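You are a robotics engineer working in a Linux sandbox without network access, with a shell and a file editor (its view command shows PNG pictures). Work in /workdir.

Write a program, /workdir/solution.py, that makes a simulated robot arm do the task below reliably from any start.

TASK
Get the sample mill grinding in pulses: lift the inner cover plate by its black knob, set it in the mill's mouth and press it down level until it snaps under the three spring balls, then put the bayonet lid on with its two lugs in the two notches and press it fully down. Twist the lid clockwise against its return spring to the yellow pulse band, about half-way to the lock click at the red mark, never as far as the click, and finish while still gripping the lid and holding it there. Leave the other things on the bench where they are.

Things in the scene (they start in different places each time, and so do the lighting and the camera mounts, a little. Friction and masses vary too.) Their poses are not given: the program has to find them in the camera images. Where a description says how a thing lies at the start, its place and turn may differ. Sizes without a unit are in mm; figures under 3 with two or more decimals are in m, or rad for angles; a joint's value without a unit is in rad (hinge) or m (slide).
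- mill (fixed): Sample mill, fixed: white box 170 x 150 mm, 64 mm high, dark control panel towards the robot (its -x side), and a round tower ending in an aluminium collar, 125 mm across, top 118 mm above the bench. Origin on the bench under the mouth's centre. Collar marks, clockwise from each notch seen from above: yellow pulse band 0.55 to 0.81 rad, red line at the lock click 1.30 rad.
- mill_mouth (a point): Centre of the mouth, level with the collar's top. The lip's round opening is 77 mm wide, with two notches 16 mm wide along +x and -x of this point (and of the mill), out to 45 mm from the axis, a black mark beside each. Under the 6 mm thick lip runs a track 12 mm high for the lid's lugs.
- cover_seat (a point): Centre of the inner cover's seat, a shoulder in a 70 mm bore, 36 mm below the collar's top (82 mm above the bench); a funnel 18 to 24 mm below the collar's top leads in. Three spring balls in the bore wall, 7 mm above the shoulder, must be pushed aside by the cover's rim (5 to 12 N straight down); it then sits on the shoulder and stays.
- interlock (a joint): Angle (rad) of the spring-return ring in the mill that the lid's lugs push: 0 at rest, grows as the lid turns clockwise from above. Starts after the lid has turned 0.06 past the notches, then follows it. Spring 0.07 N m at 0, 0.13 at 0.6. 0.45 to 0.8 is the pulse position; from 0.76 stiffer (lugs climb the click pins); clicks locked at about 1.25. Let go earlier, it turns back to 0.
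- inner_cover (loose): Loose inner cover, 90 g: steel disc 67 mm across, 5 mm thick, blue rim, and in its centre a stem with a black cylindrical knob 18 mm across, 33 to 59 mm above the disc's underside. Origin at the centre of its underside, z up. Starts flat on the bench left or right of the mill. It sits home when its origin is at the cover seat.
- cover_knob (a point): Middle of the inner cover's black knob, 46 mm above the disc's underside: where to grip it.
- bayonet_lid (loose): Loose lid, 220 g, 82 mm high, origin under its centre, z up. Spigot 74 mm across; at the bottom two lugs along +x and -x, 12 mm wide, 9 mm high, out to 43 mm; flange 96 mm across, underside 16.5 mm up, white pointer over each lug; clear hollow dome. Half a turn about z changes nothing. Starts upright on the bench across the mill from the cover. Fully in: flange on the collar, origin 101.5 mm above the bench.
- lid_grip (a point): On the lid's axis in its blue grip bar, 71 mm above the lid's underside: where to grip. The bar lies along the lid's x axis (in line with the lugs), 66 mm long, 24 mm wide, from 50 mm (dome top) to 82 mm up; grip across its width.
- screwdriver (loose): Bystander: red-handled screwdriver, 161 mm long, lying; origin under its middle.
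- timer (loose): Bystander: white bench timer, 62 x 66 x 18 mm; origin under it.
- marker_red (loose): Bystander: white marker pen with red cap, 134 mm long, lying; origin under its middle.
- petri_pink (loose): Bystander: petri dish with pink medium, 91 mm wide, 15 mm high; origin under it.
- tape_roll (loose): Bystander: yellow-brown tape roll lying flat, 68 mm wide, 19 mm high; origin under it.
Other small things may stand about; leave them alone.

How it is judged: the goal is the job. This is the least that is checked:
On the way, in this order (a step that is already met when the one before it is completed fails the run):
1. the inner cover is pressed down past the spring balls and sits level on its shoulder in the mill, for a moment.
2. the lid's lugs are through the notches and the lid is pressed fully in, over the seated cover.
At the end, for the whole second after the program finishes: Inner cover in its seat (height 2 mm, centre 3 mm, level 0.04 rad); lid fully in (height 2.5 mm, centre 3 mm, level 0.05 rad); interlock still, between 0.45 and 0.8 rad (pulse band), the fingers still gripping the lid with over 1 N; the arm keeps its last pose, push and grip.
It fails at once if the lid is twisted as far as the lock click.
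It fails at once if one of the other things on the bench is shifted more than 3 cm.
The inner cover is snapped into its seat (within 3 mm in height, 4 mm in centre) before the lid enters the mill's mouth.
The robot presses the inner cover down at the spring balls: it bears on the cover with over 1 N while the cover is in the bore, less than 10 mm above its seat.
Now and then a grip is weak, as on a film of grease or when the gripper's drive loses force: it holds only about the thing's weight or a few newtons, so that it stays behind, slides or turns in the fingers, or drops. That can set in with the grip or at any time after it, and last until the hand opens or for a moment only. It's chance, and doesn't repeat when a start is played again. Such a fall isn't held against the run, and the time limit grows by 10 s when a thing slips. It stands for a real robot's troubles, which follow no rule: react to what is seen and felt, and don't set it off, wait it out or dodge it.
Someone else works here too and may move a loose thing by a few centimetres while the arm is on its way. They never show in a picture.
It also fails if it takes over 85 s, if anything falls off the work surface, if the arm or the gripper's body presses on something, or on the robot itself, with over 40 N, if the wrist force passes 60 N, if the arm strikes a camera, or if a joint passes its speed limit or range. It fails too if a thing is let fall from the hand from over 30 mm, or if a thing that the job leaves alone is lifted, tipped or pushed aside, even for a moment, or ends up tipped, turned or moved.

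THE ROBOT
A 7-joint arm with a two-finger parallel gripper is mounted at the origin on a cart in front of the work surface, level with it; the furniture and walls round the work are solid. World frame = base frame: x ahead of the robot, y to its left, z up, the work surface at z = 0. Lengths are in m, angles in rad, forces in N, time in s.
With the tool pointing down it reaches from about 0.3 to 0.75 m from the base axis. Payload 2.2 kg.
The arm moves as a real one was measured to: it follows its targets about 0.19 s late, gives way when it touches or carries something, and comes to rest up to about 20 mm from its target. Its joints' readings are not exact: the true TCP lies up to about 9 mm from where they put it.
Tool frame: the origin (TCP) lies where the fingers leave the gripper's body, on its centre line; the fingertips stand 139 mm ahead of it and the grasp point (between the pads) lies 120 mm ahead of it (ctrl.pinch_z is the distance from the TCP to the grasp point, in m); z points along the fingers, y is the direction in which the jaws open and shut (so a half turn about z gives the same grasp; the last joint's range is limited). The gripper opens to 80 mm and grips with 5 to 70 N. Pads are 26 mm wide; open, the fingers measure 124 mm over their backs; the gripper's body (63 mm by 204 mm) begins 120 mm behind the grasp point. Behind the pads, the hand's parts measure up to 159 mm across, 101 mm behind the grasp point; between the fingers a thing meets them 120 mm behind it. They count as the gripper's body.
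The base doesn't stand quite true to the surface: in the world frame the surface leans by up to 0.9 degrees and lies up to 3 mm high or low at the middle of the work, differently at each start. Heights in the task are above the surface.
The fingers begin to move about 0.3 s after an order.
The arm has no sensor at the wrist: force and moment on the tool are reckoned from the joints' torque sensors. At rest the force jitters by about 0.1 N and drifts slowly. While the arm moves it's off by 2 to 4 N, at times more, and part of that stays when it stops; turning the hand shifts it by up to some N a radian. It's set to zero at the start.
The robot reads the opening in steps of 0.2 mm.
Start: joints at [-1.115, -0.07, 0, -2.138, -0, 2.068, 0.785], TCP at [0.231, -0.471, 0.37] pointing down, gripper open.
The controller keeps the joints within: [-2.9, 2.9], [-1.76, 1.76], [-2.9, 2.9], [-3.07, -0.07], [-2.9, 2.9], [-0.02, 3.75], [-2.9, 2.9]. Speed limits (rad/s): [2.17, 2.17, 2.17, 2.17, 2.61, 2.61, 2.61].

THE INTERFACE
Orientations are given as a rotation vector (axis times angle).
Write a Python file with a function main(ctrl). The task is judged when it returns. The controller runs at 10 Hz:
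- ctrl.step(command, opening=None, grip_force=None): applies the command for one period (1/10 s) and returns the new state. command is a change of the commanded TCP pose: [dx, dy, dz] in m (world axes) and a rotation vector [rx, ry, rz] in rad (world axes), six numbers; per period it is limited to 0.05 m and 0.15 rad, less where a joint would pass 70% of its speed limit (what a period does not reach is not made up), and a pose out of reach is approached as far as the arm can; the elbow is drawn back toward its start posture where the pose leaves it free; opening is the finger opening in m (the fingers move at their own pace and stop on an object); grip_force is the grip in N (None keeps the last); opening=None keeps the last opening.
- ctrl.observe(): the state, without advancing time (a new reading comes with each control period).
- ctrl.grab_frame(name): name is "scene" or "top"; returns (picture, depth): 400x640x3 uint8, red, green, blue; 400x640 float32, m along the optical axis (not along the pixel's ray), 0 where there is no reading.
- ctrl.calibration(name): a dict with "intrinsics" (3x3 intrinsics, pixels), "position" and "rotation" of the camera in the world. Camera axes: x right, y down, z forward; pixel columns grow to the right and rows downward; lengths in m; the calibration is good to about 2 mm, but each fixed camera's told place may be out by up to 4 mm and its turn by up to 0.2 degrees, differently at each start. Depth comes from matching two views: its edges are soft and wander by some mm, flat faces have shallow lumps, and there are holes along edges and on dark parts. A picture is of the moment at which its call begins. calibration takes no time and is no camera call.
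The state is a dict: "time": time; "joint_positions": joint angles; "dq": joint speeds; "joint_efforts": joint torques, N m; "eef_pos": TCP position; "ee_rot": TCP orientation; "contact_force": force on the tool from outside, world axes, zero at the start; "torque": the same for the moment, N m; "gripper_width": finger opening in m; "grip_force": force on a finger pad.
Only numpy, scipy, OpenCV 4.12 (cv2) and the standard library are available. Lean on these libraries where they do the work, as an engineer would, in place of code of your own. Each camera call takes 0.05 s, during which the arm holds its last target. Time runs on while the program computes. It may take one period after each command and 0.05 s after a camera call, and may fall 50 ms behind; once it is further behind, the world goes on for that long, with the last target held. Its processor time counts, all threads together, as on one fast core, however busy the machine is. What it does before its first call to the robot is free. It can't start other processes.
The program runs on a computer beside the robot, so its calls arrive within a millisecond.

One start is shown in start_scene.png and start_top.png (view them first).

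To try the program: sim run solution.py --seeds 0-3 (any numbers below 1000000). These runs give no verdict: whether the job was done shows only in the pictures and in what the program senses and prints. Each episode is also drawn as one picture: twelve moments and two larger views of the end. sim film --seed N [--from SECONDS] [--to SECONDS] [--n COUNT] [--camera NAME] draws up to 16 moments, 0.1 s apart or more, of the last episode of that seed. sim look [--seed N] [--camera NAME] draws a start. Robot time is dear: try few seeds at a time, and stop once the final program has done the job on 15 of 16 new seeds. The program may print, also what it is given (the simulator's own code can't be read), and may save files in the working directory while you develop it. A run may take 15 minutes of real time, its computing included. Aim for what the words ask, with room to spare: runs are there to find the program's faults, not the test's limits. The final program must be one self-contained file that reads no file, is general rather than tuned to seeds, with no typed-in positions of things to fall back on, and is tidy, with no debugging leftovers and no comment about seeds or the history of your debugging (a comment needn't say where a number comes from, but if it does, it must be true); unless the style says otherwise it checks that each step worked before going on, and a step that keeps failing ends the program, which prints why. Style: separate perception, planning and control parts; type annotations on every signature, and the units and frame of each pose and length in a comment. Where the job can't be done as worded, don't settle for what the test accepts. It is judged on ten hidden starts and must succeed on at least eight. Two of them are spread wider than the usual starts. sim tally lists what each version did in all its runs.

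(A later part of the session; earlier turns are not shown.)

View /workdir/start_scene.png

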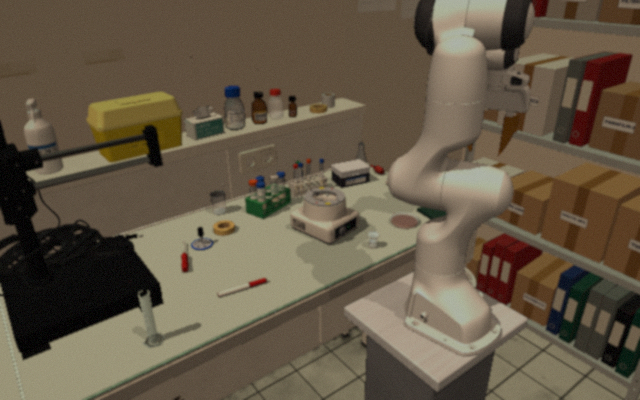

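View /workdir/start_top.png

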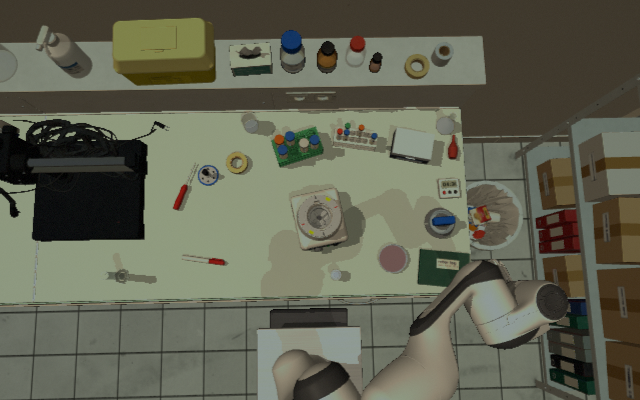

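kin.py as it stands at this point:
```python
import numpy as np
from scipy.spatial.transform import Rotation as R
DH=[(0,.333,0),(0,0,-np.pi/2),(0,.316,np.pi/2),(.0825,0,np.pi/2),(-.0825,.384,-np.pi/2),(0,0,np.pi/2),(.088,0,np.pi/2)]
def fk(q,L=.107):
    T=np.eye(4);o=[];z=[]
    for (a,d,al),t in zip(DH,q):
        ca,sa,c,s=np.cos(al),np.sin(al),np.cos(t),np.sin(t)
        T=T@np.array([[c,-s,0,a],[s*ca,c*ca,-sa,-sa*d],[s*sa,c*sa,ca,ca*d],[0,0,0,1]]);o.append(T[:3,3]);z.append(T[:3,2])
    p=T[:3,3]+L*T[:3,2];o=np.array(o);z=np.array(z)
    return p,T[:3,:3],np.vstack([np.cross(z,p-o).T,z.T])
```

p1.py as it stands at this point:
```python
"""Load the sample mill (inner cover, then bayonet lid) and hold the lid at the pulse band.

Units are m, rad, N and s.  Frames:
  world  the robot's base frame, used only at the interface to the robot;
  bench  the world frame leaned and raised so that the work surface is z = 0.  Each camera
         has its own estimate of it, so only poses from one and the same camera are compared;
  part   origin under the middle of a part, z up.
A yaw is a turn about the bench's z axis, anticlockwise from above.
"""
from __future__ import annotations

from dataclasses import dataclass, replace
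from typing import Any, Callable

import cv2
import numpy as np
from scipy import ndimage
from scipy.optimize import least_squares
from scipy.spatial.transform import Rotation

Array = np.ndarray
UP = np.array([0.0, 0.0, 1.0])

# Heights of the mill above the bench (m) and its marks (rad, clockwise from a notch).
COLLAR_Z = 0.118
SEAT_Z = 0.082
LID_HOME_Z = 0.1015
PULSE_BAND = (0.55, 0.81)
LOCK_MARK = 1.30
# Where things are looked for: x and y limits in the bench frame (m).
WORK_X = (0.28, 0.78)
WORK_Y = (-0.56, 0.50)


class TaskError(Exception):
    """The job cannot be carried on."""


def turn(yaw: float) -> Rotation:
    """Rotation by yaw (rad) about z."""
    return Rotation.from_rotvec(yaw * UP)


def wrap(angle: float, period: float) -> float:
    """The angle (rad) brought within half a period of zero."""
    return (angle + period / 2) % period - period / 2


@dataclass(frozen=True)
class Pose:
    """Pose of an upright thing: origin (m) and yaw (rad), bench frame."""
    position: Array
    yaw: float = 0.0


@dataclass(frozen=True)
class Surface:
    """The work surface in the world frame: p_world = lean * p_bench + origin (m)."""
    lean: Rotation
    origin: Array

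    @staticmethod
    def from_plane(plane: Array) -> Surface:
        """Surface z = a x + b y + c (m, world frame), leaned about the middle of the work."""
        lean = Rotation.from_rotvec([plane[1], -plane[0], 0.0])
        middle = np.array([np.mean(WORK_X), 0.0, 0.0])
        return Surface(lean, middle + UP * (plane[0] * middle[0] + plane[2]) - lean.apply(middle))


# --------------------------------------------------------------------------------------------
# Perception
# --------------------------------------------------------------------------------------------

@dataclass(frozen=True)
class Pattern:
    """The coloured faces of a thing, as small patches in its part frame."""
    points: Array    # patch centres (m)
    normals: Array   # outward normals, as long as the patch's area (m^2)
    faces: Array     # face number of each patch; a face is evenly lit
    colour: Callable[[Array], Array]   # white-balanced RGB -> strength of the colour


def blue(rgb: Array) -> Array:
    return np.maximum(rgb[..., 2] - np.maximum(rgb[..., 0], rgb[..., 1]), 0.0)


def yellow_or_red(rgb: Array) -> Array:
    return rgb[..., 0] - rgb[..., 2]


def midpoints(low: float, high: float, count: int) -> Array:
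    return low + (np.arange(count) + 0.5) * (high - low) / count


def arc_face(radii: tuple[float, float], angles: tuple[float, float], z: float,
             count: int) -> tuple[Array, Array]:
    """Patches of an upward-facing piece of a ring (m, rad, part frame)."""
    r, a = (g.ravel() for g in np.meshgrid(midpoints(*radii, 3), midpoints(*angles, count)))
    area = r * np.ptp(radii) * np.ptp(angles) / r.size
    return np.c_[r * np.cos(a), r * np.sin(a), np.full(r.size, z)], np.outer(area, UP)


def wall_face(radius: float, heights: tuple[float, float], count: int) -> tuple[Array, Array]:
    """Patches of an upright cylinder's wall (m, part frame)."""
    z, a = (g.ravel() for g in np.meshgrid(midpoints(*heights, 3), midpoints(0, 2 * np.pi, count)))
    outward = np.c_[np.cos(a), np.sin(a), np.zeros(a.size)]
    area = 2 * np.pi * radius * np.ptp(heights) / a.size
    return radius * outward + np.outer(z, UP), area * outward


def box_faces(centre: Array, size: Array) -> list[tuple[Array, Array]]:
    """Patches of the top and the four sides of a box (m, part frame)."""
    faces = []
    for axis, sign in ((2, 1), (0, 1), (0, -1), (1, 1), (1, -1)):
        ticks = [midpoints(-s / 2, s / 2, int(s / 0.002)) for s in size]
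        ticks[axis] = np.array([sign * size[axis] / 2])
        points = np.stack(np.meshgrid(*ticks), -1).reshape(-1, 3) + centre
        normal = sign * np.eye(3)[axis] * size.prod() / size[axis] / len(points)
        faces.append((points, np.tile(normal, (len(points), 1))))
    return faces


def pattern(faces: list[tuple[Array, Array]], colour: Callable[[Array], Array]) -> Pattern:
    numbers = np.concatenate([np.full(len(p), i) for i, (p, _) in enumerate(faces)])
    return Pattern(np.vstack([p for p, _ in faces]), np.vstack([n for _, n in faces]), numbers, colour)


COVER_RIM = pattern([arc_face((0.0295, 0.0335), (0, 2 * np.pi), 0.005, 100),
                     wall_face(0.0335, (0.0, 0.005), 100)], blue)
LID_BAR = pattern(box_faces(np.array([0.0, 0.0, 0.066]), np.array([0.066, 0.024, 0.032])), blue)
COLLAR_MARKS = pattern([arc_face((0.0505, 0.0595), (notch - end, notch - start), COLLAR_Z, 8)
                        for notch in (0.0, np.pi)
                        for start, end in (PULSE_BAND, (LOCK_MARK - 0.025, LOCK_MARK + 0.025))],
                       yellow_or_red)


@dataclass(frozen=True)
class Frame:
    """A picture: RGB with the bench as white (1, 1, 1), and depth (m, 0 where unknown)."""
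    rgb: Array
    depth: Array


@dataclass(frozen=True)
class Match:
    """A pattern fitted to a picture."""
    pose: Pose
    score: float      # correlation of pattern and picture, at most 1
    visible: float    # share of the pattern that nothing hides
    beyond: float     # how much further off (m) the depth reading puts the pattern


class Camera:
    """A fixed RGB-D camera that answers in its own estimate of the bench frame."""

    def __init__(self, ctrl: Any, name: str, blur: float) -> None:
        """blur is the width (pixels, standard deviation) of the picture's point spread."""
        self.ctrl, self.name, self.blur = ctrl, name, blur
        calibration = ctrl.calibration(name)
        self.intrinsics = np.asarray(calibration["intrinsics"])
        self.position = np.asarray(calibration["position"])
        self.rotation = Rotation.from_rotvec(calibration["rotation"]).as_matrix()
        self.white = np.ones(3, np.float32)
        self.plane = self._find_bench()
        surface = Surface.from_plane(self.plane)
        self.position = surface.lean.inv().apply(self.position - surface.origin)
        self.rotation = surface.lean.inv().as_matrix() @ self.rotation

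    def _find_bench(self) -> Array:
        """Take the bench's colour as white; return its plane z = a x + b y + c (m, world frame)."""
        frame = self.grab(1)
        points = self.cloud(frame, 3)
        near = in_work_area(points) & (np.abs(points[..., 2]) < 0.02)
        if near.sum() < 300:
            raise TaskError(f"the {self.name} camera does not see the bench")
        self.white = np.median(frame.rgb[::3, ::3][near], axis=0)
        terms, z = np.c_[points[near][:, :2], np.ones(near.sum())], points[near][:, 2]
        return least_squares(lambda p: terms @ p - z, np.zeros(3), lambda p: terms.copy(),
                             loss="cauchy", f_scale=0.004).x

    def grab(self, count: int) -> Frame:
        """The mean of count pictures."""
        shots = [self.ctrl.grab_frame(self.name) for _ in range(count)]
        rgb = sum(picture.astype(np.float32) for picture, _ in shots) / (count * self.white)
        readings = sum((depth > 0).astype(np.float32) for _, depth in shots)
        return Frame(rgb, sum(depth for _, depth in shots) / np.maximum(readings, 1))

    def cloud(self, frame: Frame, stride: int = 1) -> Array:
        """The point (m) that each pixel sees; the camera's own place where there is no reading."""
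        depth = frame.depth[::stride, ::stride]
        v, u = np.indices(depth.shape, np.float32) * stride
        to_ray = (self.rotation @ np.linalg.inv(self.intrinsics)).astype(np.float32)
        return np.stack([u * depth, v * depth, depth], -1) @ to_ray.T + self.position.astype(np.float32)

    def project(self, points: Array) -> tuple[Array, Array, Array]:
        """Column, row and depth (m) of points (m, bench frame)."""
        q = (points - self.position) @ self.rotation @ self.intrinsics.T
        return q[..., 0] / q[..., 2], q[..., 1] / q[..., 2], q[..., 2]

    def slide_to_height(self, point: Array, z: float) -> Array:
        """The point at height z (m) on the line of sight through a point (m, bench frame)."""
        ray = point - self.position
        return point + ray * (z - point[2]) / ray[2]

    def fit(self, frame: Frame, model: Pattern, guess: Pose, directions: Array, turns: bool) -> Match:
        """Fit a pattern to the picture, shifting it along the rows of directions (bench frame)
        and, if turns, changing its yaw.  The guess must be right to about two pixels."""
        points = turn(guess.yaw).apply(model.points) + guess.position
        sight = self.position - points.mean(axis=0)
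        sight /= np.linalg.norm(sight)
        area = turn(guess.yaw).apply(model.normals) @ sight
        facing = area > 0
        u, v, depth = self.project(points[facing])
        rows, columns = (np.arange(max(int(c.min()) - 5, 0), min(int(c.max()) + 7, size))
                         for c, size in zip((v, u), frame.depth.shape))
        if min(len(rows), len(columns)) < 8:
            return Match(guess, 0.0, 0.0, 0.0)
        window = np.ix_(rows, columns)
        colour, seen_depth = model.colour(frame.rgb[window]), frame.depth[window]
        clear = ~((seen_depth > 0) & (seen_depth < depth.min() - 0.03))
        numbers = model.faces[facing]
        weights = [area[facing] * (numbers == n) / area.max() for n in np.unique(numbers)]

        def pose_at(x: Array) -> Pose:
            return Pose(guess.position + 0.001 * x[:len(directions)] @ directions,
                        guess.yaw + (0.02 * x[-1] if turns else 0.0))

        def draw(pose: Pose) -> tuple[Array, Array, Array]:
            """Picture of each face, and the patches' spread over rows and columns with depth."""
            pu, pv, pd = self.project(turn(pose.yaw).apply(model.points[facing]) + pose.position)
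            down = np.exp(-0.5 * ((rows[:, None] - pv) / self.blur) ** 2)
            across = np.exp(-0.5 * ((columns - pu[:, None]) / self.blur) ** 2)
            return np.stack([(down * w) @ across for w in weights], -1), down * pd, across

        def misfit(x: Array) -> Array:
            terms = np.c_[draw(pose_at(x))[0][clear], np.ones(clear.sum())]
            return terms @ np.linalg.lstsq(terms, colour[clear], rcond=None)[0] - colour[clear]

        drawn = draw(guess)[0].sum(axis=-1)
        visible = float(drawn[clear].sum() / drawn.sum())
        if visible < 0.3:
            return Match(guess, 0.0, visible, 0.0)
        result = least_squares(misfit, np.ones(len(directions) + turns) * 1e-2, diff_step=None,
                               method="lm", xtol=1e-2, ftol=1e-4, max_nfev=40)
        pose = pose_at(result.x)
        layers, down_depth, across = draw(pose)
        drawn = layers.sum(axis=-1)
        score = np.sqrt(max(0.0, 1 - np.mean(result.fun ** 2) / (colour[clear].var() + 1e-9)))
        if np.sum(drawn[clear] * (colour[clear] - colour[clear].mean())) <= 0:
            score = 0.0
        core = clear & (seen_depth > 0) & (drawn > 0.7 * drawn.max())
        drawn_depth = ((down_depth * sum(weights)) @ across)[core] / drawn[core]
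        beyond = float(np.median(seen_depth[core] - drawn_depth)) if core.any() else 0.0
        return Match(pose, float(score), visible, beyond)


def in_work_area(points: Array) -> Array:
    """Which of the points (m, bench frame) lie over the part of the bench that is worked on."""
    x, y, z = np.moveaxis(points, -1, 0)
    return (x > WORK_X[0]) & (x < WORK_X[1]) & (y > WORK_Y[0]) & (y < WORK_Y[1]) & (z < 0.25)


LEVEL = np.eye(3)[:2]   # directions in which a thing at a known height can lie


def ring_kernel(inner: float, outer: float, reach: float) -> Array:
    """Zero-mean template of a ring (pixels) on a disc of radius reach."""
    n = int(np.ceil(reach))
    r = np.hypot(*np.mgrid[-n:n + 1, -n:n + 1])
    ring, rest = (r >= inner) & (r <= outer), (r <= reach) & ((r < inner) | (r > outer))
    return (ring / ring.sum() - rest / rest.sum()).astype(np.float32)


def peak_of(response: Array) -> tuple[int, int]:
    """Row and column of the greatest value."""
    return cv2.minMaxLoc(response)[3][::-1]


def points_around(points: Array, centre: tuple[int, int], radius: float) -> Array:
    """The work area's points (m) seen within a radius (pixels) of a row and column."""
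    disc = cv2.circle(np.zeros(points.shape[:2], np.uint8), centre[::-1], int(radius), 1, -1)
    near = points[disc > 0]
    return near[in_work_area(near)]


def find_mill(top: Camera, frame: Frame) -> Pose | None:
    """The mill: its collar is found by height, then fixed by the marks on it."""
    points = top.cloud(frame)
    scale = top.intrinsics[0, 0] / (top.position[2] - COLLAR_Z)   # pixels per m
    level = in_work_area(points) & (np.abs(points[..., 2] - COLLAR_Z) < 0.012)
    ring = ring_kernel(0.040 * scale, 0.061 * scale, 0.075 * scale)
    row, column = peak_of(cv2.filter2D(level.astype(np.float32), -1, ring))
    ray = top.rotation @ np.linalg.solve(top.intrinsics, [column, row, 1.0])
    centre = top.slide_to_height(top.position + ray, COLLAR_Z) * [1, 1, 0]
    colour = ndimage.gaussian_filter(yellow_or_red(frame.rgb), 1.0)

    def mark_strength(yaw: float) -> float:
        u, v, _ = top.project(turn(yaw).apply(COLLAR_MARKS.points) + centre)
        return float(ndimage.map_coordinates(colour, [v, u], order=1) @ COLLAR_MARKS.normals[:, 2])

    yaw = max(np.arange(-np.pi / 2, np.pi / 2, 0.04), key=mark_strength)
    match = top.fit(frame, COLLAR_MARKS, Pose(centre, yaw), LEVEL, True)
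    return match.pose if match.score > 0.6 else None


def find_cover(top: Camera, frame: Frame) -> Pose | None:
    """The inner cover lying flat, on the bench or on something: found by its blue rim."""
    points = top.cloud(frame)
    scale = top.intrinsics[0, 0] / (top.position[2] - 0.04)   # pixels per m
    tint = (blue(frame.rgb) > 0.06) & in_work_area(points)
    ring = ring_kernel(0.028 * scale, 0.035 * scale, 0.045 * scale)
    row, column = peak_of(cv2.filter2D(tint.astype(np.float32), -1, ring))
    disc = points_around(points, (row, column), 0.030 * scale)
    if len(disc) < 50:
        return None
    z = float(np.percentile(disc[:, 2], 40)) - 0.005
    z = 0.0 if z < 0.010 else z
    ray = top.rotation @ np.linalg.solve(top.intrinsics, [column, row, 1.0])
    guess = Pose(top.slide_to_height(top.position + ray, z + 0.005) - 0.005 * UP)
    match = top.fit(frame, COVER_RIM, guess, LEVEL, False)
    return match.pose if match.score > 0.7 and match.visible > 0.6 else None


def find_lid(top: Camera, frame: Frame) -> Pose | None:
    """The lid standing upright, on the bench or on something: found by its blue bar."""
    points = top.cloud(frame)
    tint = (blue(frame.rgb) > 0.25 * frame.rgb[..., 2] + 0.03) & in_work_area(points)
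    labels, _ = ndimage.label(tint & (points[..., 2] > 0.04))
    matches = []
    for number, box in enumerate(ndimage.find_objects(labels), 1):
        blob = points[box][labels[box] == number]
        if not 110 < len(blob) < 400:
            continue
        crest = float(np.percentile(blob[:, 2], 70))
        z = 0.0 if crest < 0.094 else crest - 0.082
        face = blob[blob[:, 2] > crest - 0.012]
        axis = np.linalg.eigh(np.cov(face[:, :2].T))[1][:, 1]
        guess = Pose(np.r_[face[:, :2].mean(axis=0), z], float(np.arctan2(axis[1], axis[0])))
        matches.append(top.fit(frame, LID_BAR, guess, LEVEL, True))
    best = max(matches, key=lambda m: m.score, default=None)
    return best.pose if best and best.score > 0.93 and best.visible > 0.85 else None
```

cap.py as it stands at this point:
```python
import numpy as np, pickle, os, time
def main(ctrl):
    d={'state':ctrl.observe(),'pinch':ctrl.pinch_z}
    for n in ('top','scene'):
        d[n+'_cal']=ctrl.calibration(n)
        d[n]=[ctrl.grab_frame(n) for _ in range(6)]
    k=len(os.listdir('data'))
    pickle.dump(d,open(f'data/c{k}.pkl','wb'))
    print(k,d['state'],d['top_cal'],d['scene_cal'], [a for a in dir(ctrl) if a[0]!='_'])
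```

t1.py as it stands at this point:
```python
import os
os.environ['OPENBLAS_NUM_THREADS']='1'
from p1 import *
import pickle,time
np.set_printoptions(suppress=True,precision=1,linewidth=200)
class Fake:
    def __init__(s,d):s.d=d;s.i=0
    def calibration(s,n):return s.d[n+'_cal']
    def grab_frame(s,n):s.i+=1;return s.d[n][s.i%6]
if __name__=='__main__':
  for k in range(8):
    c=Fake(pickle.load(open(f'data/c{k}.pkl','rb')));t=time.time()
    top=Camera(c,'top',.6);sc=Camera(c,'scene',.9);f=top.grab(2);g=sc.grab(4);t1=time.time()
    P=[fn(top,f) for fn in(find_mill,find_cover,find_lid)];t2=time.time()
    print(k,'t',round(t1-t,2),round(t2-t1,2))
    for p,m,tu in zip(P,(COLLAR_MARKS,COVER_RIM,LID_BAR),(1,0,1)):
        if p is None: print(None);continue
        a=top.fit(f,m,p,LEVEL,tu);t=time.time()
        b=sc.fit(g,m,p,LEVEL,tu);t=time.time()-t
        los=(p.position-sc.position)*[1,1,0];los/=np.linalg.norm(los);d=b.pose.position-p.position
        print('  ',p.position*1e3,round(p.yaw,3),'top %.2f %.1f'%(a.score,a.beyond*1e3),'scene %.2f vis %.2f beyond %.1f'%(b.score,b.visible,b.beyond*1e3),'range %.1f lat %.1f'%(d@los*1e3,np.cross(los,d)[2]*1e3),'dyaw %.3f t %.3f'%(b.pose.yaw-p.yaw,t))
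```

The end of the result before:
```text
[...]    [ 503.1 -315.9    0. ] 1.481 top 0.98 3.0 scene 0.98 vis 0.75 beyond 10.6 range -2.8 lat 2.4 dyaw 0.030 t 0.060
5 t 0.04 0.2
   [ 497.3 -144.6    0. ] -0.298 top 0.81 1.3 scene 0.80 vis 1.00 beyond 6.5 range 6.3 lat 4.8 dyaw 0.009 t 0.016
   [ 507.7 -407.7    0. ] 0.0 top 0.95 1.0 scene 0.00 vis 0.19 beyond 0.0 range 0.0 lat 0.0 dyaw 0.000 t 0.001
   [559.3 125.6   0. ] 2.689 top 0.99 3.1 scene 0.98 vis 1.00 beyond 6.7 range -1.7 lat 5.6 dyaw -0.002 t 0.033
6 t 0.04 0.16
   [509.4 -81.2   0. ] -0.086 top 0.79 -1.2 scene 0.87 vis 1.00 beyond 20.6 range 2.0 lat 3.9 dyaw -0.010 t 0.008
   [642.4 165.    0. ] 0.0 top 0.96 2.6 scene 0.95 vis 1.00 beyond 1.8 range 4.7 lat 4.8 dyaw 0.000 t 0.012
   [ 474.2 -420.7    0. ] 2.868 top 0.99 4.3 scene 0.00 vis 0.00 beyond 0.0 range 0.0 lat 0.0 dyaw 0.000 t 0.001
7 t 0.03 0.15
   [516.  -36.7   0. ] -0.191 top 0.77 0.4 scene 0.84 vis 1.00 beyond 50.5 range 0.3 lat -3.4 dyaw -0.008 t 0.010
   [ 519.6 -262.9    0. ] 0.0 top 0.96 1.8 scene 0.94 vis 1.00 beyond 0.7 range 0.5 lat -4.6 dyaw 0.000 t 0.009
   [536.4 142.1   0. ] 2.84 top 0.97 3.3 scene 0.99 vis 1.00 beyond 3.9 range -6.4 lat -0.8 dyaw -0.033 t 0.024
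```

```bash
cd /workdir; python3 - <<'E'
s=open('p1.py').read()
s=s.replace("    return rgb[..., 0] - rgb[..., 2]\n","    return np.maximum(rgb[..., 0] - 1.2 * rgb[..., 2], 0.0)\n")
s=s.replace("""        if visible < 0.3:
            return Match(guess, 0.0, visible, 0.0)
""","""        if visible < 0.3:
            return Match(guess, 0.0, visible, 0.0)
        clear &= ndimage.maximum_filter(drawn, 7) > 0.2 * drawn.max()
""")
open('p1.py','w').write(s)
E
cat > t2.py <<'E'
from t1 import *
D=[];ims=[]
for k in range(8):
    c=Fake(pickle.load(open(f'data/c{k}.pkl','rb')))
    top=Camera(c,'top',.6);sc=Camera(c,'scene',.9);f=top.grab(6);g=sc.grab(6)
    P=[fn(top,f) for fn in(find_mill,find_cover,find_lid)]
    D.append((top,sc,f,g,P))
    col=[]
    for cam,fr in((top,f),(sc,g)):
        u,v,_=cam.project(P[2].position+[0,0,.045]);u,v=int(u),int(v);x=fr.rgb[v-25:v+25,u-25:u+25]
        col+=[x*190,np.repeat(blue(x)[...,None]*400,3,2)]
    ims.append(np.vstack(col))
cv2.imwrite('a.png',cv2.resize(np.clip(np.hstack(ims),0,255).astype('u1')[...,::-1],None,fx=4.5,fy=4.5,interpolation=cv2.INTER_NEAREST))
def ev(model,i,tu,name):
    sc_=[];st=[];rg=[];lat=[];be=[]
    for top,sc,f,g,P in D:
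        m=sc.fit(g,COLLAR_MARKS,P[0],LEVEL,True).pose.position-P[0].position
        a=top.fit(f,model,P[i],LEVEL,tu);b=sc.fit(g,model,replace(a.pose,position=a.pose.position+m),LEVEL,tu)
        st.append(a.score)
        if b.visible>.7:
            los=(a.pose.position-sc.position)*[1,1,0];los/=np.linalg.norm(los);d=b.pose.position-a.pose.position-m
            sc_.append(b.score);rg.append(d@los);lat.append(np.cross(los,d)[2]);be.append(b.beyond)
    print(name,'%.4f %.4f'%(np.mean(st),np.mean(sc_)),np.array(rg)*1e3,np.array(lat)*1e3,np.array(be)*1e3)
ev(COLLAR_MARKS,0,1,'mill')
for lo in(.05,.046,.042,.054): ev(pattern(box_faces(np.array([0,0,(lo+.082)/2]),np.array([.066,.024,.082-lo])),blue),2,1,lo)
for r,h in((.0295,.005),(.028,.005),(.031,.005),(.0295,.006)):ev(pattern([arc_face((r,.0335),(0,2*np.pi),h,100),wall_face(.0335,(0,h),100)],blue),1,0,(r,h))
for bl in((.45,.75),(.75,1.05)):
    for top,sc,*_ in D: top.blur,sc.blur=bl
    ev(COVER_RIM,1,0,bl);ev(LID_BAR,2,1,bl)
E
python3 t2.py
```

View /workdir/a.png

```text
mill 0.9649 0.9465 [ 0.  0.  0.  0.  0. -0. -0. -0.] [-0.  0.  0.  0. -0. -0. -0. -0.] [ 5.5 54.7  1.5 24.  14.3  5.2 29.3 74.9]
0.05 0.9839 0.9729 [-9.6 -7.1 -7.2 -8.3 -7.8 -8.4 -6. ] [ 1.2  3.4  0.3  2.2 -3.   2.   2.8] [ 8.2  6.1  8.2  9.  11.   6.5  3.4]
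0.046 0.9838 0.9641 [-9.9 -7.3 -7.8 -8.5 -8.4 -8.5 -6.1] [ 1.2  3.3  0.4  2.2 -2.6  2.   2.7] [ 8.1  6.1  8.3  8.7 10.4  6.3  3.3]
0.042 0.9838 0.9574 [-10.2  -7.6  -8.4  -8.6  -9.1  -8.7  -6.3] [ 1.2  3.2  0.7  2.2 -2.   1.9  2.7] [7.6 5.9 8.3 8.2 9.9 6.3 2.9]
0.054 0.9840 0.9814 [-9.6 -7.1 -7.3 -8.3 -7.4 -8.5 -6. ] [ 1.3  3.5  0.4  2.3 -3.2  2.1  2.8] [ 8.3  6.3  8.6  9.3 11.1  6.5  3.4]
(0.0295, 0.005) 0.9556 0.9377 [ 3.  -0.5  3.3  1.1  1.7 -0.1] [-0.6  1.2 -0.8  0.9  2.1 -1.1] [ 4.1  3.  -2.6 -1.1  1.6  0.4]
(0.028, 0.005) 0.9613 0.9508 [ 2.1 -0.8  2.7  0.4  1.2 -1. ] [-0.6  0.7 -0.8  0.7  1.9 -1. ] [ 5.4  3.6 -2.7 -0.7  2.   0.9]
(0.031, 0.005) 0.8621 0.9186 [ 4.2 -0.1  4.1  2.2  2.8  1.4] [-0.6  1.7 -0.9  1.2  2.3 -1.2] [ 2.8  2.2 -3.1 -1.5  1.2 -0.3]
(0.0295, 0.006) 0.9544 0.9289 [ 1.9 -1.8  2.3  0.2  0.4 -2. ] [-0.6  1.2 -0.9  1.1  2.3 -1.1] [ 5.1  4.3 -1.2  0.1  1.9  2.1]
(0.45, 0.75) 0.9547 0.9298 [ 3.1 -0.2  3.5  1.4  2.   0.2] [-0.6  1.2 -0.8  0.9  2.  -1.1] [ 4.   2.8 -2.8 -1.   1.7  0.5]
(0.45, 0.75) 0.9800 0.9692 [-9.5 -7.1 -7.1 -8.1 -7.8 -8.4 -5.9] [ 1.2  3.3  0.2  2.1 -2.7  1.9  2.7] [ 8.3  6.2  8.4  9.2 11.3  6.9  3.6]
(0.75, 1.05) 0.9386 0.9364 [ 2.9 -0.7  3.2  0.9  1.6 -0.3] [-0.7  1.1 -0.8  0.9  2.1 -1.1] [ 4.4  3.1 -2.6 -0.7  1.6  0.6]
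(0.75, 1.05) 0.9852 0.9744 [-9.6 -7.1 -7.3 -8.5 -7.7 -8.4 -6.1] [ 1.3  3.4  0.3  2.4 -3.3  2.2  2.9] [ 8.   6.   8.2  8.9 10.8  6.   3.3]
```

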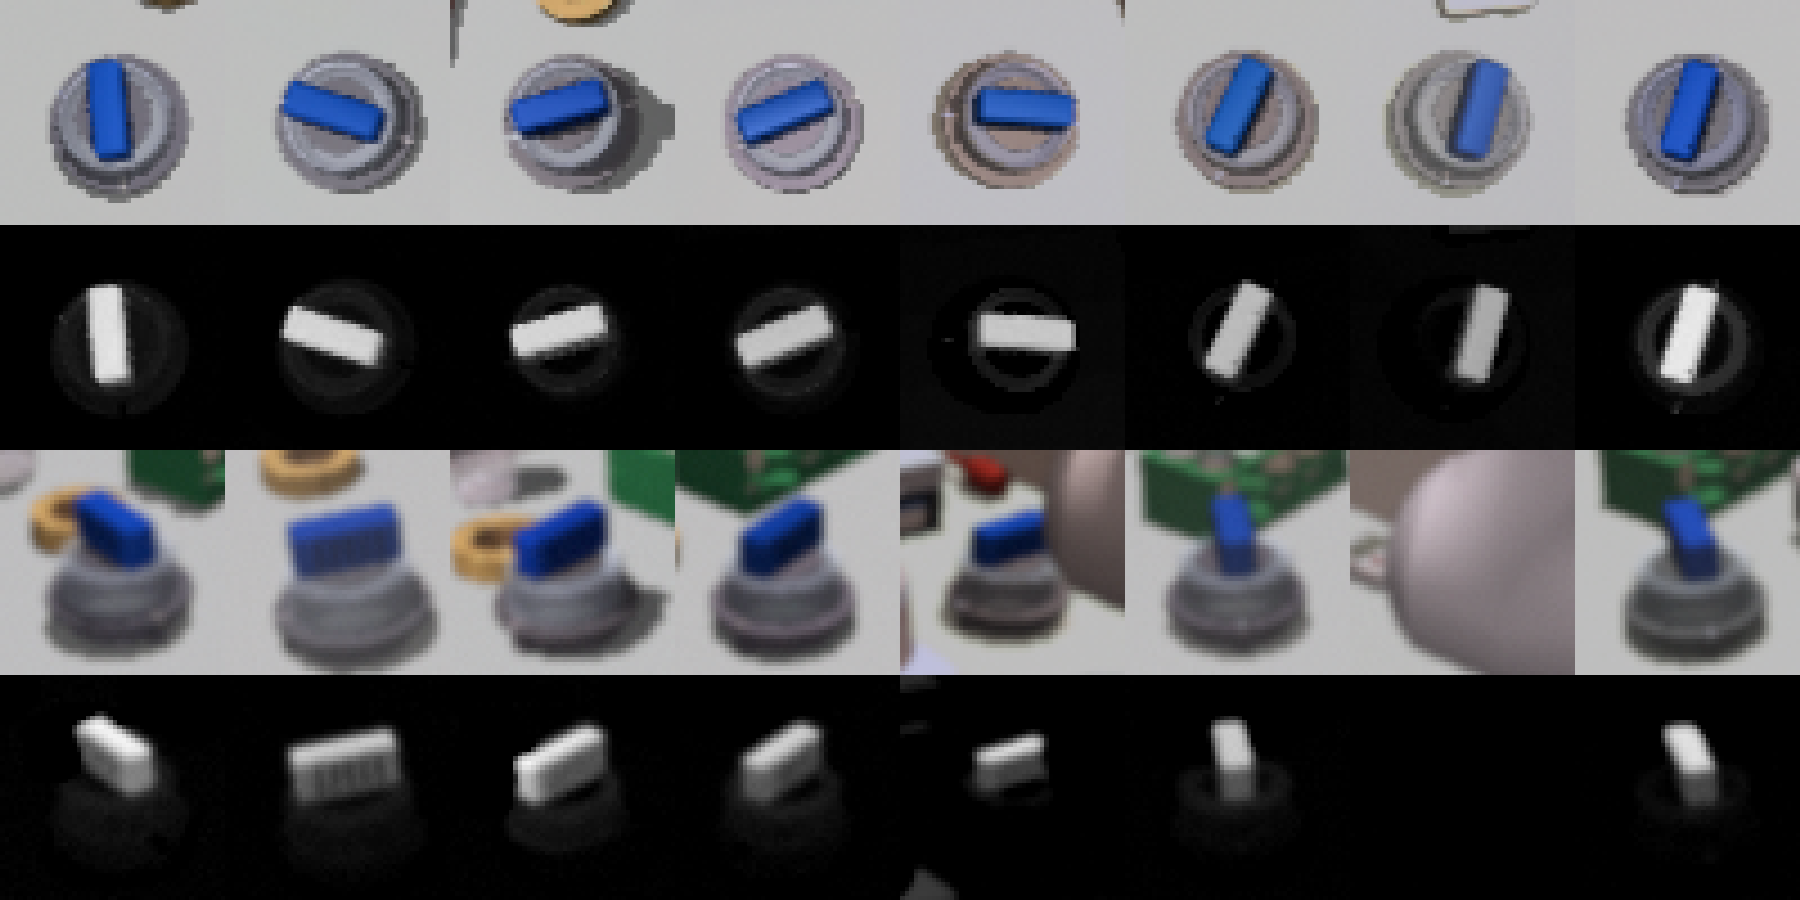

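```bash
cd /workdir; sed -i '/^ev(COLLAR/,$d' t2.py; cat > t3.py <<'E'
from t2 import *
def bar(r,top=.082,lo=.05,L=.066,W=.024):
    size=np.array([L,W,top-lo]);c=np.array([0,0,(top+lo)/2]);out=[]
    for p,n in box_faces(c,size):
        q=np.clip(p,[-L/2+r,-W/2+r,0],[L/2-r,W/2-r,top-r]);d=p-q;l=np.linalg.norm(d,axis=1,keepdims=True)
        out.append((q+d*r/l,d/l*np.linalg.norm(n[0])*(r/l)**3))
    P=np.vstack([p for p,_ in out]);N=np.vstack([n for _,n in out]);U=N/np.linalg.norm(N,axis=1,keepdims=True)
    f=np.argmax(np.c_[U[:,2]*1.5,U[:,0],-U[:,0],U[:,1],-U[:,1]],1)
    return Pattern(P,N,f,blue)
if __name__=='__main__':
  for top,sc,*_ in D: top.blur,sc.blur=.6,1.0
  for a in((.003,),(.005,),(.007,),(.003,.080),(.005,.080),(.005,.080,.048),(.003,.079),(.003,.08,.05,.068,.025),(.003,.08,.05,.064,.023)): ev(bar(*a),2,1,a)
  for r,ro in((.028,.0335),(.027,.0335),(.028,.034),(.029,.034)):ev(pattern([arc_face((r,ro),(0,2*np.pi),.005,100),wall_face(ro,(0,.005),100)],blue),1,0,(r,ro))
E
python3 t3.py
```

```text
(0.003,) 0.9896 0.9792 [-7.4 -5.3 -5.  -5.9 -5.7 -6.6 -4. ] [ 0.3  2.4 -0.   1.9 -2.8  1.5  2.2] [5.1 4.  5.4 6.1 8.8 4.5 1.6]
(0.005,) 0.9924 0.9821 [-6.9 -3.4 -3.6 -4.  -5.1 -6.1 -3.1] [ 0.1  0.9 -1.   2.1 -1.5  1.7  2.3] [3.1 2.8 3.8 4.4 7.3 3.3 0.2]
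(0.007,) 0.9925 0.9829 [-5.  -1.9 -1.5 -2.6 -2.4 -3.6 -1. ] [ 0.7  0.1 -0.7  2.4 -2.   2.2  3. ] [ 1.3  1.3  2.4  2.6  5.6  2.1 -1.9]
(0.003, 0.08) 0.9898 0.9830 [-3.8 -2.  -1.6 -2.4 -1.6 -3.1 -0.4] [-0.1  1.9 -0.4  1.6 -2.7  1.2  1.8] [ 0.8  0.2  1.4  2.   3.8  0.2 -2.7]
(0.005, 0.08) 0.9925 0.9858 [-3.5 -0.  -0.4 -0.6 -0.9 -2.6  0.6] [-0.3  0.4 -1.4  1.8 -1.4  1.4  2. ] [-1.  -0.9  0.1  0.4  2.3 -0.8 -4.1]
(0.005, 0.08, 0.048) 0.9924 0.9819 [-3.4 -0.  -0.1 -0.6 -1.  -2.5  0.6] [-0.3  0.4 -1.5  1.8 -1.3  1.4  2. ] [-1.1 -1.1 -0.4  0.2  2.3 -1.  -4.2]
(0.003, 0.079) 0.9925 0.9846 [-3.6 -0.2 -0.2 -0.8 -1.5 -2.7  0.3] [-0.3  0.4 -1.7  1.3 -1.1  1.1  2.2] [-0.7 -1.1  0.2  0.8  2.2 -1.8 -4.4]
(0.003, 0.08, 0.05, 0.068, 0.025) 0.9803 0.9780 [-4.3 -2.  -1.9 -3.  -0.3 -3.3 -0.6] [ 0.1  2.7 -0.1  2.  -4.6  1.4  2. ] [ 2.6  0.8  2.7  3.2  4.   1.2 -1.7]
(0.003, 0.08, 0.05, 0.064, 0.023) 0.9924 0.9862 [-3.5 -1.9 -1.2 -1.5 -2.5 -3.  -0.2] [-0.6  0.8 -0.8  0.9 -1.2  0.8  1.5] [-0.7 -0.7  0.2  0.6  2.9 -0.8 -4. ]
(0.028, 0.0335) 0.9613 0.9483 [ 2.1 -0.9  2.6  0.4  1.2 -1.1] [-0.6  0.6 -0.8  0.7  1.9 -1. ] [ 5.4  3.5 -2.8 -0.8  2.1  1.1]
(0.027, 0.0335) 0.9289 0.9512 [ 1.6 -1.2  2.2  0.3  1.  -1.5] [-0.7  0.3 -0.7  0.4  1.7 -1. ] [ 5.5  3.6 -2.8 -0.5  2.5  1.7]
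(0.028, 0.034) 0.9553 0.9397 [ 2.8 -0.4  3.4  1.1  1.5 -0.8] [-0.6  0.9 -0.9  0.9  2.1 -1. ] [ 5.7  3.5 -2.7 -0.5  2.4  1.3]
(0.029, 0.034) 0.9512 0.9321 [ 3.3 -0.3  3.7  1.5  1.9 -0.2] [-0.6  1.3 -0.9  1.   2.1 -1.1] [ 5.1  3.4 -2.6 -0.7  2.1  1.1]
```

```bash
cd /workdir; python3 - <<'E'
s=open('p1.py').read()
a=s.index('def box_faces');b=s.index('def pattern(')
s=s[:a]+'''def bar_faces(length: float, width: float, heights: tuple[float, float],
              rounding: float) -> list[tuple[Array, Array]]:
    """Patches of the top and the four sides of a bar with rounded edges (m, part frame)."""
    low, high = np.array([[-length / 2, -width / 2, heights[0]], [length / 2, width / 2, heights[1]]])
    sides = np.array([UP, [1, 0, 0], [-1, 0, 0], [0, 1, 0], [0, -1, 0]])
    points, normals = [], []
    for side in sides:
        axis = int(np.flatnonzero(side)[0])
        ticks = [midpoints(a, b, int((b - a) / 0.002)) for a, b in zip(low, high)]
        ticks[axis] = (high if side[axis] > 0 else low)[[axis]]
        sharp = np.stack(np.meshgrid(*ticks), -1).reshape(-1, 3)
        core = np.clip(sharp, low + [rounding, rounding, 0], high - rounding)
        shrink = rounding / np.linalg.norm(sharp - core, axis=1, keepdims=True)
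        area = np.prod(np.delete(high - low, axis)) / len(sharp) * shrink ** 3
        points.append(core + (sharp - core) * shrink)
        normals.append((sharp - core) * shrink / rounding * area)
    all_points, all_normals = np.vstack(points), np.vstack(normals)
    nearest = np.argmax(all_normals * [1, 1, 1.5] @ sides.T, axis=1)
    return [(all_points[nearest == i], all_normals[nearest == i]) for i in range(len(sides))]


'''+s[b:]
s=s.replace("LID_BAR = pattern(box_faces(np.array([0.0, 0.0, 0.066]), np.array([0.066, 0.024, 0.032])), blue)","LID_BAR = pattern(bar_faces(0.066, 0.024, (0.050, 0.080), 0.005), blue)")
s=s.replace("(0.0295, 0.0335)","(0.0285, 0.0335)")
open('p1.py','w').write(s)
E
cat > p2.py <<'E'


# --------------------------------------------------------------------------------------------
# Control
# --------------------------------------------------------------------------------------------

PERIOD = 0.1   # s
# The arm's links (a in m, d in m, alpha in rad; modified Denavit-Hartenberg), flange to TCP included.
LINKS = ((0, 0.333, 0), (0, 0, -np.pi / 2), (0, 0.316, np.pi / 2), (0.0825, 0, np.pi / 2),
         (-0.0825, 0.384, -np.pi / 2), (0, 0, np.pi / 2), (0.088, 0.173, np.pi / 2))
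# How the arm gives way, chosen to match its recorded motion.
JOINT_STIFFNESS = np.diag([40.0, 30, 50, 25, 35, 25, 10])            # N m/rad
TOOL_STIFFNESS = np.diag([420.0, 420, 420, 15, 15, 15])              # N/m, N m/rad
FRICTION = np.array([0.75, 0.90, 0.77, 0.72, 0.60, 0.72, 0.32])      # N m
FRICTION_BIAS = np.array([-0.6, -1.5, 0.0, 0.85, -0.3, 0.0, 0.08])   # N m
ELBOW_RETURN = 0.065   # share of joint 3's angle that is drawn back each period
TOOL_DOWN = Rotation.from_rotvec([np.pi, 0.0, 0.0])
G=dict(fc=.85,eps=.0008,kp=.5,ki=.15)


def jacobian(joints: Array) -> Array:
    """Geometric Jacobian of the TCP (world frame; m and rad per rad)."""
    pose, origins, axes = np.eye(4), [], []
    for (a, d, alpha), angle in zip(LINKS, joints):
        ca, sa, c, s = np.cos(alpha), np.sin(alpha), np.cos(angle), np.sin(angle)
        pose = pose @ [[c, -s, 0, a], [s * ca, c * ca, -sa, -sa * d], [s * sa, c * sa, ca, ca * d], [0, 0, 0, 1]]
        origins.append(pose[:3, 3])
        axes.append(pose[:3, 2])
    return np.vstack([np.cross(axes, origins[-1] - np.array(origins)).T, np.transpose(axes)])


class Arm:
    """Servo of the grasp point, tool pointing straight at the bench.

    Poses are those of the grasp point in the bench frame as the joints' readings give it; at yaw 0
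    the jaws open along y.  The arm is soft and its joints stick, so the command is set beyond the
    goal by what friction and the wanted push will take, plus the integral of the remaining error.
    """

    def __init__(self, ctrl: Any, surface: Surface) -> None:
        self.ctrl, self.surface = ctrl, surface
        self.state = ctrl.observe()
        self.sent = (np.array(self.state["eef_pos"]), Rotation.from_rotvec(self.state["ee_rot"]))
        self.goal = self.pose
        self.earlier_goals = [self.goal, self.goal]
        self.trim = np.zeros(6)   # integral term (m, rad; world frame)
        self.opening, self.grip = 0.08, 20.0   # m, N
        self.load = 0.0   # weight carried (N)

    @property
    def attitude(self) -> Rotation:
        """The tool's orientation in the bench frame."""
        return self.surface.lean.inv() * Rotation.from_rotvec(self.state["ee_rot"])

    @property
    def pose(self) -> Pose:
        tcp = self.surface.lean.inv().apply(self.state["eef_pos"] - self.surface.origin)
        axes = self.attitude.as_matrix()
        yaw = float(np.arctan2(axes[1, 0], axes[0, 0]))
        return Pose(tcp + self.ctrl.pinch_z * axes[:, 2], yaw)

    @property
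    def force(self) -> Array:
        """Force on the tool (N, bench frame); only changes over a short move are to be trusted."""
        return self.surface.lean.inv().apply(self.state["contact_force"])

    @property
    def width(self) -> float:
        """Finger opening (m)."""
        return float(self.state["gripper_width"])

    def _tcp(self, pose: Pose) -> tuple[Array, Rotation]:
        """World position (m) and orientation of the TCP for a pose of the grasp point."""
        lean = self.surface.lean
        return (lean.apply(pose.position + self.ctrl.pinch_z * UP) + self.surface.origin,
                lean * turn(pose.yaw) * TOOL_DOWN)

    def _error(self, pose: Pose) -> Array:
        """Shift and turn (m, rad; world frame) from the TCP as it is to the TCP at pose."""
        position, rotation = self._tcp(pose)
        return np.r_[position - self.state["eef_pos"],
                     (rotation * Rotation.from_rotvec(self.state["ee_rot"]).inv()).as_rotvec()]

    def tick(self, goal: Pose | None = None, push: float | None = None) -> None:
        """Run one period towards goal (default: the last).  With push (N, downwards) given,
        the height is not servoed: the arm leans on what is under it like a spring."""
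        self.goal = self.goal if goal is None else goal
        joints = np.asarray(self.state["joint_positions"])
        jac = jacobian(joints)
        inverse = np.linalg.pinv(jac)
        error, lagged = self._error(self.goal), self._error(self.earlier_goals[0])
        if push is not None:
            lagged[2] = 0.0
            error[2] = -0.002
        if np.abs(self._error(self.goal) - self._error(self.earlier_goals[0])).max() < 0.008:
            self.trim = np.clip(self.trim + G['ki'] * np.clip(lagged, -TRIM_STEP, TRIM_STEP), -TRIM_LIMIT, TRIM_LIMIT)
        elbow = -2 * ELBOW_RETURN * joints[2] * (np.eye(7) - inverse @ jac)[:, 2]
        torque = G['fc'] * FRICTION * np.tanh((inverse @ error + elbow) / G['eps']) + FRICTION_BIAS
        downwards = (push or 0.0) - self.load
        torque += jac[:3].T @ self.surface.lean.apply(-downwards * UP)
        stiffness = JOINT_STIFFNESS + jac.T @ TOOL_STIFFNESS @ jac
        lead = (jac @ np.linalg.solve(stiffness, torque) + self.trim
                + G['kp'] * np.clip(lagged, -TRIM_STEP, TRIM_STEP))
        position, rotation = self._tcp(self.goal)
        shift = limit(position + lead[:3] - self.sent[0], 0.045)
        twist = limit((Rotation.from_rotvec(lead[3:]) * rotation * self.sent[1].inv()).as_rotvec(), 0.14)
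        self.state = self.ctrl.step(np.r_[shift, twist], self.opening, self.grip)
        self.sent = (self.sent[0] + shift, Rotation.from_rotvec(twist) * self.sent[1])
        self.earlier_goals = [self.earlier_goals[1], self.goal]


TRIM_STEP = np.array([0.004] * 3 + [0.02] * 3)
TRIM_LIMIT = np.array([0.012] * 3 + [0.04] * 3)


def limit(vector: Array, length: float) -> Array:
    """The vector, shortened to length if it is longer."""
    return vector * min(1.0, length / (np.linalg.norm(vector) + 1e-12))
E
cat > lsim.py <<'E'
import os
os.environ['OPENBLAS_NUM_THREADS']='1'
exec(open('p1.py').read()+open('p2.py').read())
from kin import fk
import itertools,multiprocessing as mp
np.set_printoptions(suppress=True,precision=1,linewidth=200)
Rz=Rotation.from_euler('z',-np.pi/4).as_matrix()
class Sim:
    pinch_z=.12
    def __init__(s,fs):
        s.q=np.array([-.4,.1,0,-2.138,0,2.238,.5]);s.qc=s.q.copy();s.v=np.zeros(7);s.f=FRICTION*fs;s.b=FRICTION_BIAS*fs
        s.p,r,_=fk(s.q,.173);s.r=Rotation.from_matrix(r@Rz)
    def observe(s):
        p,r,_=fk(s.q,.173);return dict(eef_pos=p,ee_rot=Rotation.from_matrix(r@Rz).as_rotvec(),joint_positions=s.q.copy(),contact_force=np.zeros(3))
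    def step(s,c,*a):
        s.p=s.p+c[:3];s.r=Rotation.from_rotvec(c[3:])*s.r;old=s.qc.copy();q=s.qc
        J=fk(q,.173)[2];q=q-.065*q[2]*(np.eye(7)-np.linalg.pinv(J)@J)[:,2]
        for i in range(2):
            p,r,J=fk(q,.173);q=q+np.linalg.pinv(J)@np.r_[s.p-p,(s.r*Rotation.from_matrix(r@Rz).inv()).as_rotvec()]
        s.qc=q;J=fk(s.q,.107)[2]
        K=JOINT_STIFFNESS+J.T@np.diag([400]*3+[15]*3)@J;D=np.diag([4,6,5,5,3,2,1.])+J.T@np.diag([37]*3+[2]*3)@J
        M=np.diag([.4,.4,.3,.25,.12,.12,.08])+J[:3].T@J[:3]*3.5;dt=.01;A=M/dt+D
        for k in range(10):
            tgt=old+(q-old)*min(1,(k+.5)/8)
            rhs=M@s.v/dt+K@(tgt-s.q)-s.b;v=s.v.copy()
            for it in range(6):
                for i in range(7):
                    t=rhs[i]-A[i]@v+A[i,i]*v[i];v[i]=np.sign(t)*max(abs(t)-s.f[i],0)/A[i,i]
            s.v=v;s.q=s.q+v*dt
        return s.observe()
def trial(a):
    g,fs=a;G.update(g);arm=Arm(Sim(fs),Surface.from_plane(np.zeros(3)));out=[]
    for tgt,yaw,T in(([.5,.2,.15],.5,15),([.5,.2,.08],.5,10),([.5,-.05,.2],0,15),([.503,-.052,.2],0,3),([.503,-.052,.17],0,15),([.5,-.05,.17],0,3)):
        p0=arm.goal
        for u in np.linspace(0,1,T+1)[1:]:
            w=u*u*(3-2*u);arm.tick(Pose(p0.position+w*(tgt-p0.position),p0.yaw+w*(yaw-p0.yaw)))
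        e=[]
        for i in range(12):
            arm.tick();e.append(np.linalg.norm(arm.pose.position+arm.attitude.apply([0,0,.06])+[0,0,.06]-tgt))
        out.append(e)
    return np.mean(out,0)[[2,4,6,8,11]]*1e3
if __name__=='__main__':
    gs=[dict(fc=fc,eps=eps,kp=kp,ki=ki) for fc in(.7,.9) for eps in(.0005,.0015) for kp in(0,.6) for ki in(.1,.25)]
    r=mp.Pool(4).map(trial,[(g,fs) for g in gs for fs in(.8,1,1.2)])
    for i,g in enumerate(gs):print(g,*r[3*i:3*i+3])
E
time python3 lsim.py
```

```text
{'fc': 0.7, 'eps': 0.0005, 'kp': 0, 'ki': 0.1} [1.  1.  0.8 0.6 0.5] [1.4 1.1 1.1 1.  0.8] [2.4 2.  1.8 1.5 1.3]
{'fc': 0.7, 'eps': 0.0005, 'kp': 0, 'ki': 0.25} [0.9 1.1 0.7 0.4 0.4] [0.9 1.1 0.9 0.7 0.6] [1.5 1.  0.8 0.7 0.7]
{'fc': 0.7, 'eps': 0.0005, 'kp': 0.6, 'ki': 0.1} [0.6 0.7 0.5 0.5 0.4] [1.  1.  1.  0.9 0.8] [1.5 1.2 1.2 1.2 1. ]
{'fc': 0.7, 'eps': 0.0005, 'kp': 0.6, 'ki': 0.25} [0.6 0.7 0.4 0.4 0.3] [1.  1.  0.8 0.7 0.5] [1.1 0.9 0.8 0.7 0.6]
{'fc': 0.7, 'eps': 0.0015, 'kp': 0, 'ki': 0.1} [1.2 1.3 1.1 1.  0.8] [1.5 1.1 1.1 1.  0.9] [2.4 2.1 1.8 1.6 1.3]
{'fc': 0.7, 'eps': 0.0015, 'kp': 0, 'ki': 0.25} [1.2 1.3 0.9 0.7 0.5] [0.9 1.1 0.9 0.8 0.7] [1.6 1.1 1.  0.9 0.8]
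{'fc': 0.7, 'eps': 0.0015, 'kp': 0.6, 'ki': 0.1} [0.8 1.  0.8 0.8 0.7] [1.  1.  1.  0.9 0.8] [1.5 1.3 1.3 1.2 1. ]
{'fc': 0.7, 'eps': 0.0015, 'kp': 0.6, 'ki': 0.25} [1.  1.  0.6 0.6 0.5] [1.  1.  0.9 0.8 0.7] [1.2 0.9 0.9 0.9 0.7]
{'fc': 0.9, 'eps': 0.0005, 'kp': 0, 'ki': 0.1} [0.6 0.6 0.5 0.4 0.3] [1.3 1.2 1.  0.9 0.7] [1.9 1.4 1.3 1.2 1. ]
{'fc': 0.9, 'eps': 0.0005, 'kp': 0, 'ki': 0.25} [0.6 1.1 0.6 0.3 0.2] [1.3 1.2 0.8 0.5 0.4] [1.3 1.  0.9 0.8 0.7]
{'fc': 0.9, 'eps': 0.0005, 'kp': 0.6, 'ki': 0.1} [0.5 0.5 0.3 0.3 0.2] [0.7 0.7 0.6 0.6 0.5] [1.2 1.1 1.1 1.  0.9]
{'fc': 0.9, 'eps': 0.0005, 'kp': 0.6, 'ki': 0.25} [0.6 0.7 0.4 0.3 0.2] [0.7 0.7 0.5 0.5 0.4] [1.3 1.1 0.9 0.8 0.6]
{'fc': 0.9, 'eps': 0.0015, 'kp': 0, 'ki': 0.1} [0.6 0.8 0.6 0.5 0.4] [1.4 1.3 1.3 1.2 1. ] [1.9 1.5 1.4 1.3 1.1]
{'fc': 0.9, 'eps': 0.0015, 'kp': 0, 'ki': 0.25} [0.7 1.1 0.6 0.4 0.4] [1.4 1.3 1.1 0.8 0.7] [1.4 1.1 1.  1.  0.8]
{'fc': 0.9, 'eps': 0.0015, 'kp': 0.6, 'ki': 0.1} [0.5 0.6 0.4 0.5 0.4] [0.9 1.1 0.9 0.9 0.8] [1.2 1.1 1.1 1.  0.9]
{'fc': 0.9, 'eps': 0.0015, 'kp': 0.6, 'ki': 0.25} [0.6 0.8 0.6 0.6 0.4] [1.  1.  0.9 0.8 0.6] [1.2 1.  0.9 0.9 0.7]

real	0m8.729s
user	0m28.382s
sys	0m0.225s
```

```bash
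cd /workdir; cat > t4.py <<'E'
from t1 import *
c=Fake(pickle.load(open('data/c6.pkl','rb')));H=np.full((160,220),-.1)
for n in('top','scene'):
    cam=Camera(c,n,.6);f=cam.grab(1);P=cam.cloud(f)[f.depth>0];i=((1.1-P[:,0])*100).astype(int);j=((1.1-P[:,1])*100).astype(int)
    ok=(i>=0)&(i<160)&(j>=0)&(j<220);np.maximum.at(H,(i[ok],j[ok]),P[ok,2])
im=cv2.resize(cv2.applyColorMap(np.clip((H+.1)/.7*255,0,255).astype('u1'),cv2.COLORMAP_TURBO),None,fx=6,fy=6,interpolation=cv2.INTER_NEAREST)
for k in range(0,220,10): cv2.line(im,(k*6,0),(k*6,960),(200,200,200),1);cv2.putText(im,'%.1f'%(1.1-k/100),(k*6,12),0,.45,(255,255,255))
for k in range(0,160,10): cv2.line(im,(0,k*6),(1320,k*6),(200,200,200),1);cv2.putText(im,'%.1f'%(1.1-k/100),(0,k*6),0,.45,(255,255,255))
cv2.imwrite('a.png',im)
print(H[30:45,150:165].max(),H[60:85,40:65].max(),H[30:45,60:150].max())
E
python3 t4.py
```

View /workdir/a.png

```text
0.09817886352539062 0.12866276502609253 0.3565361201763153
```

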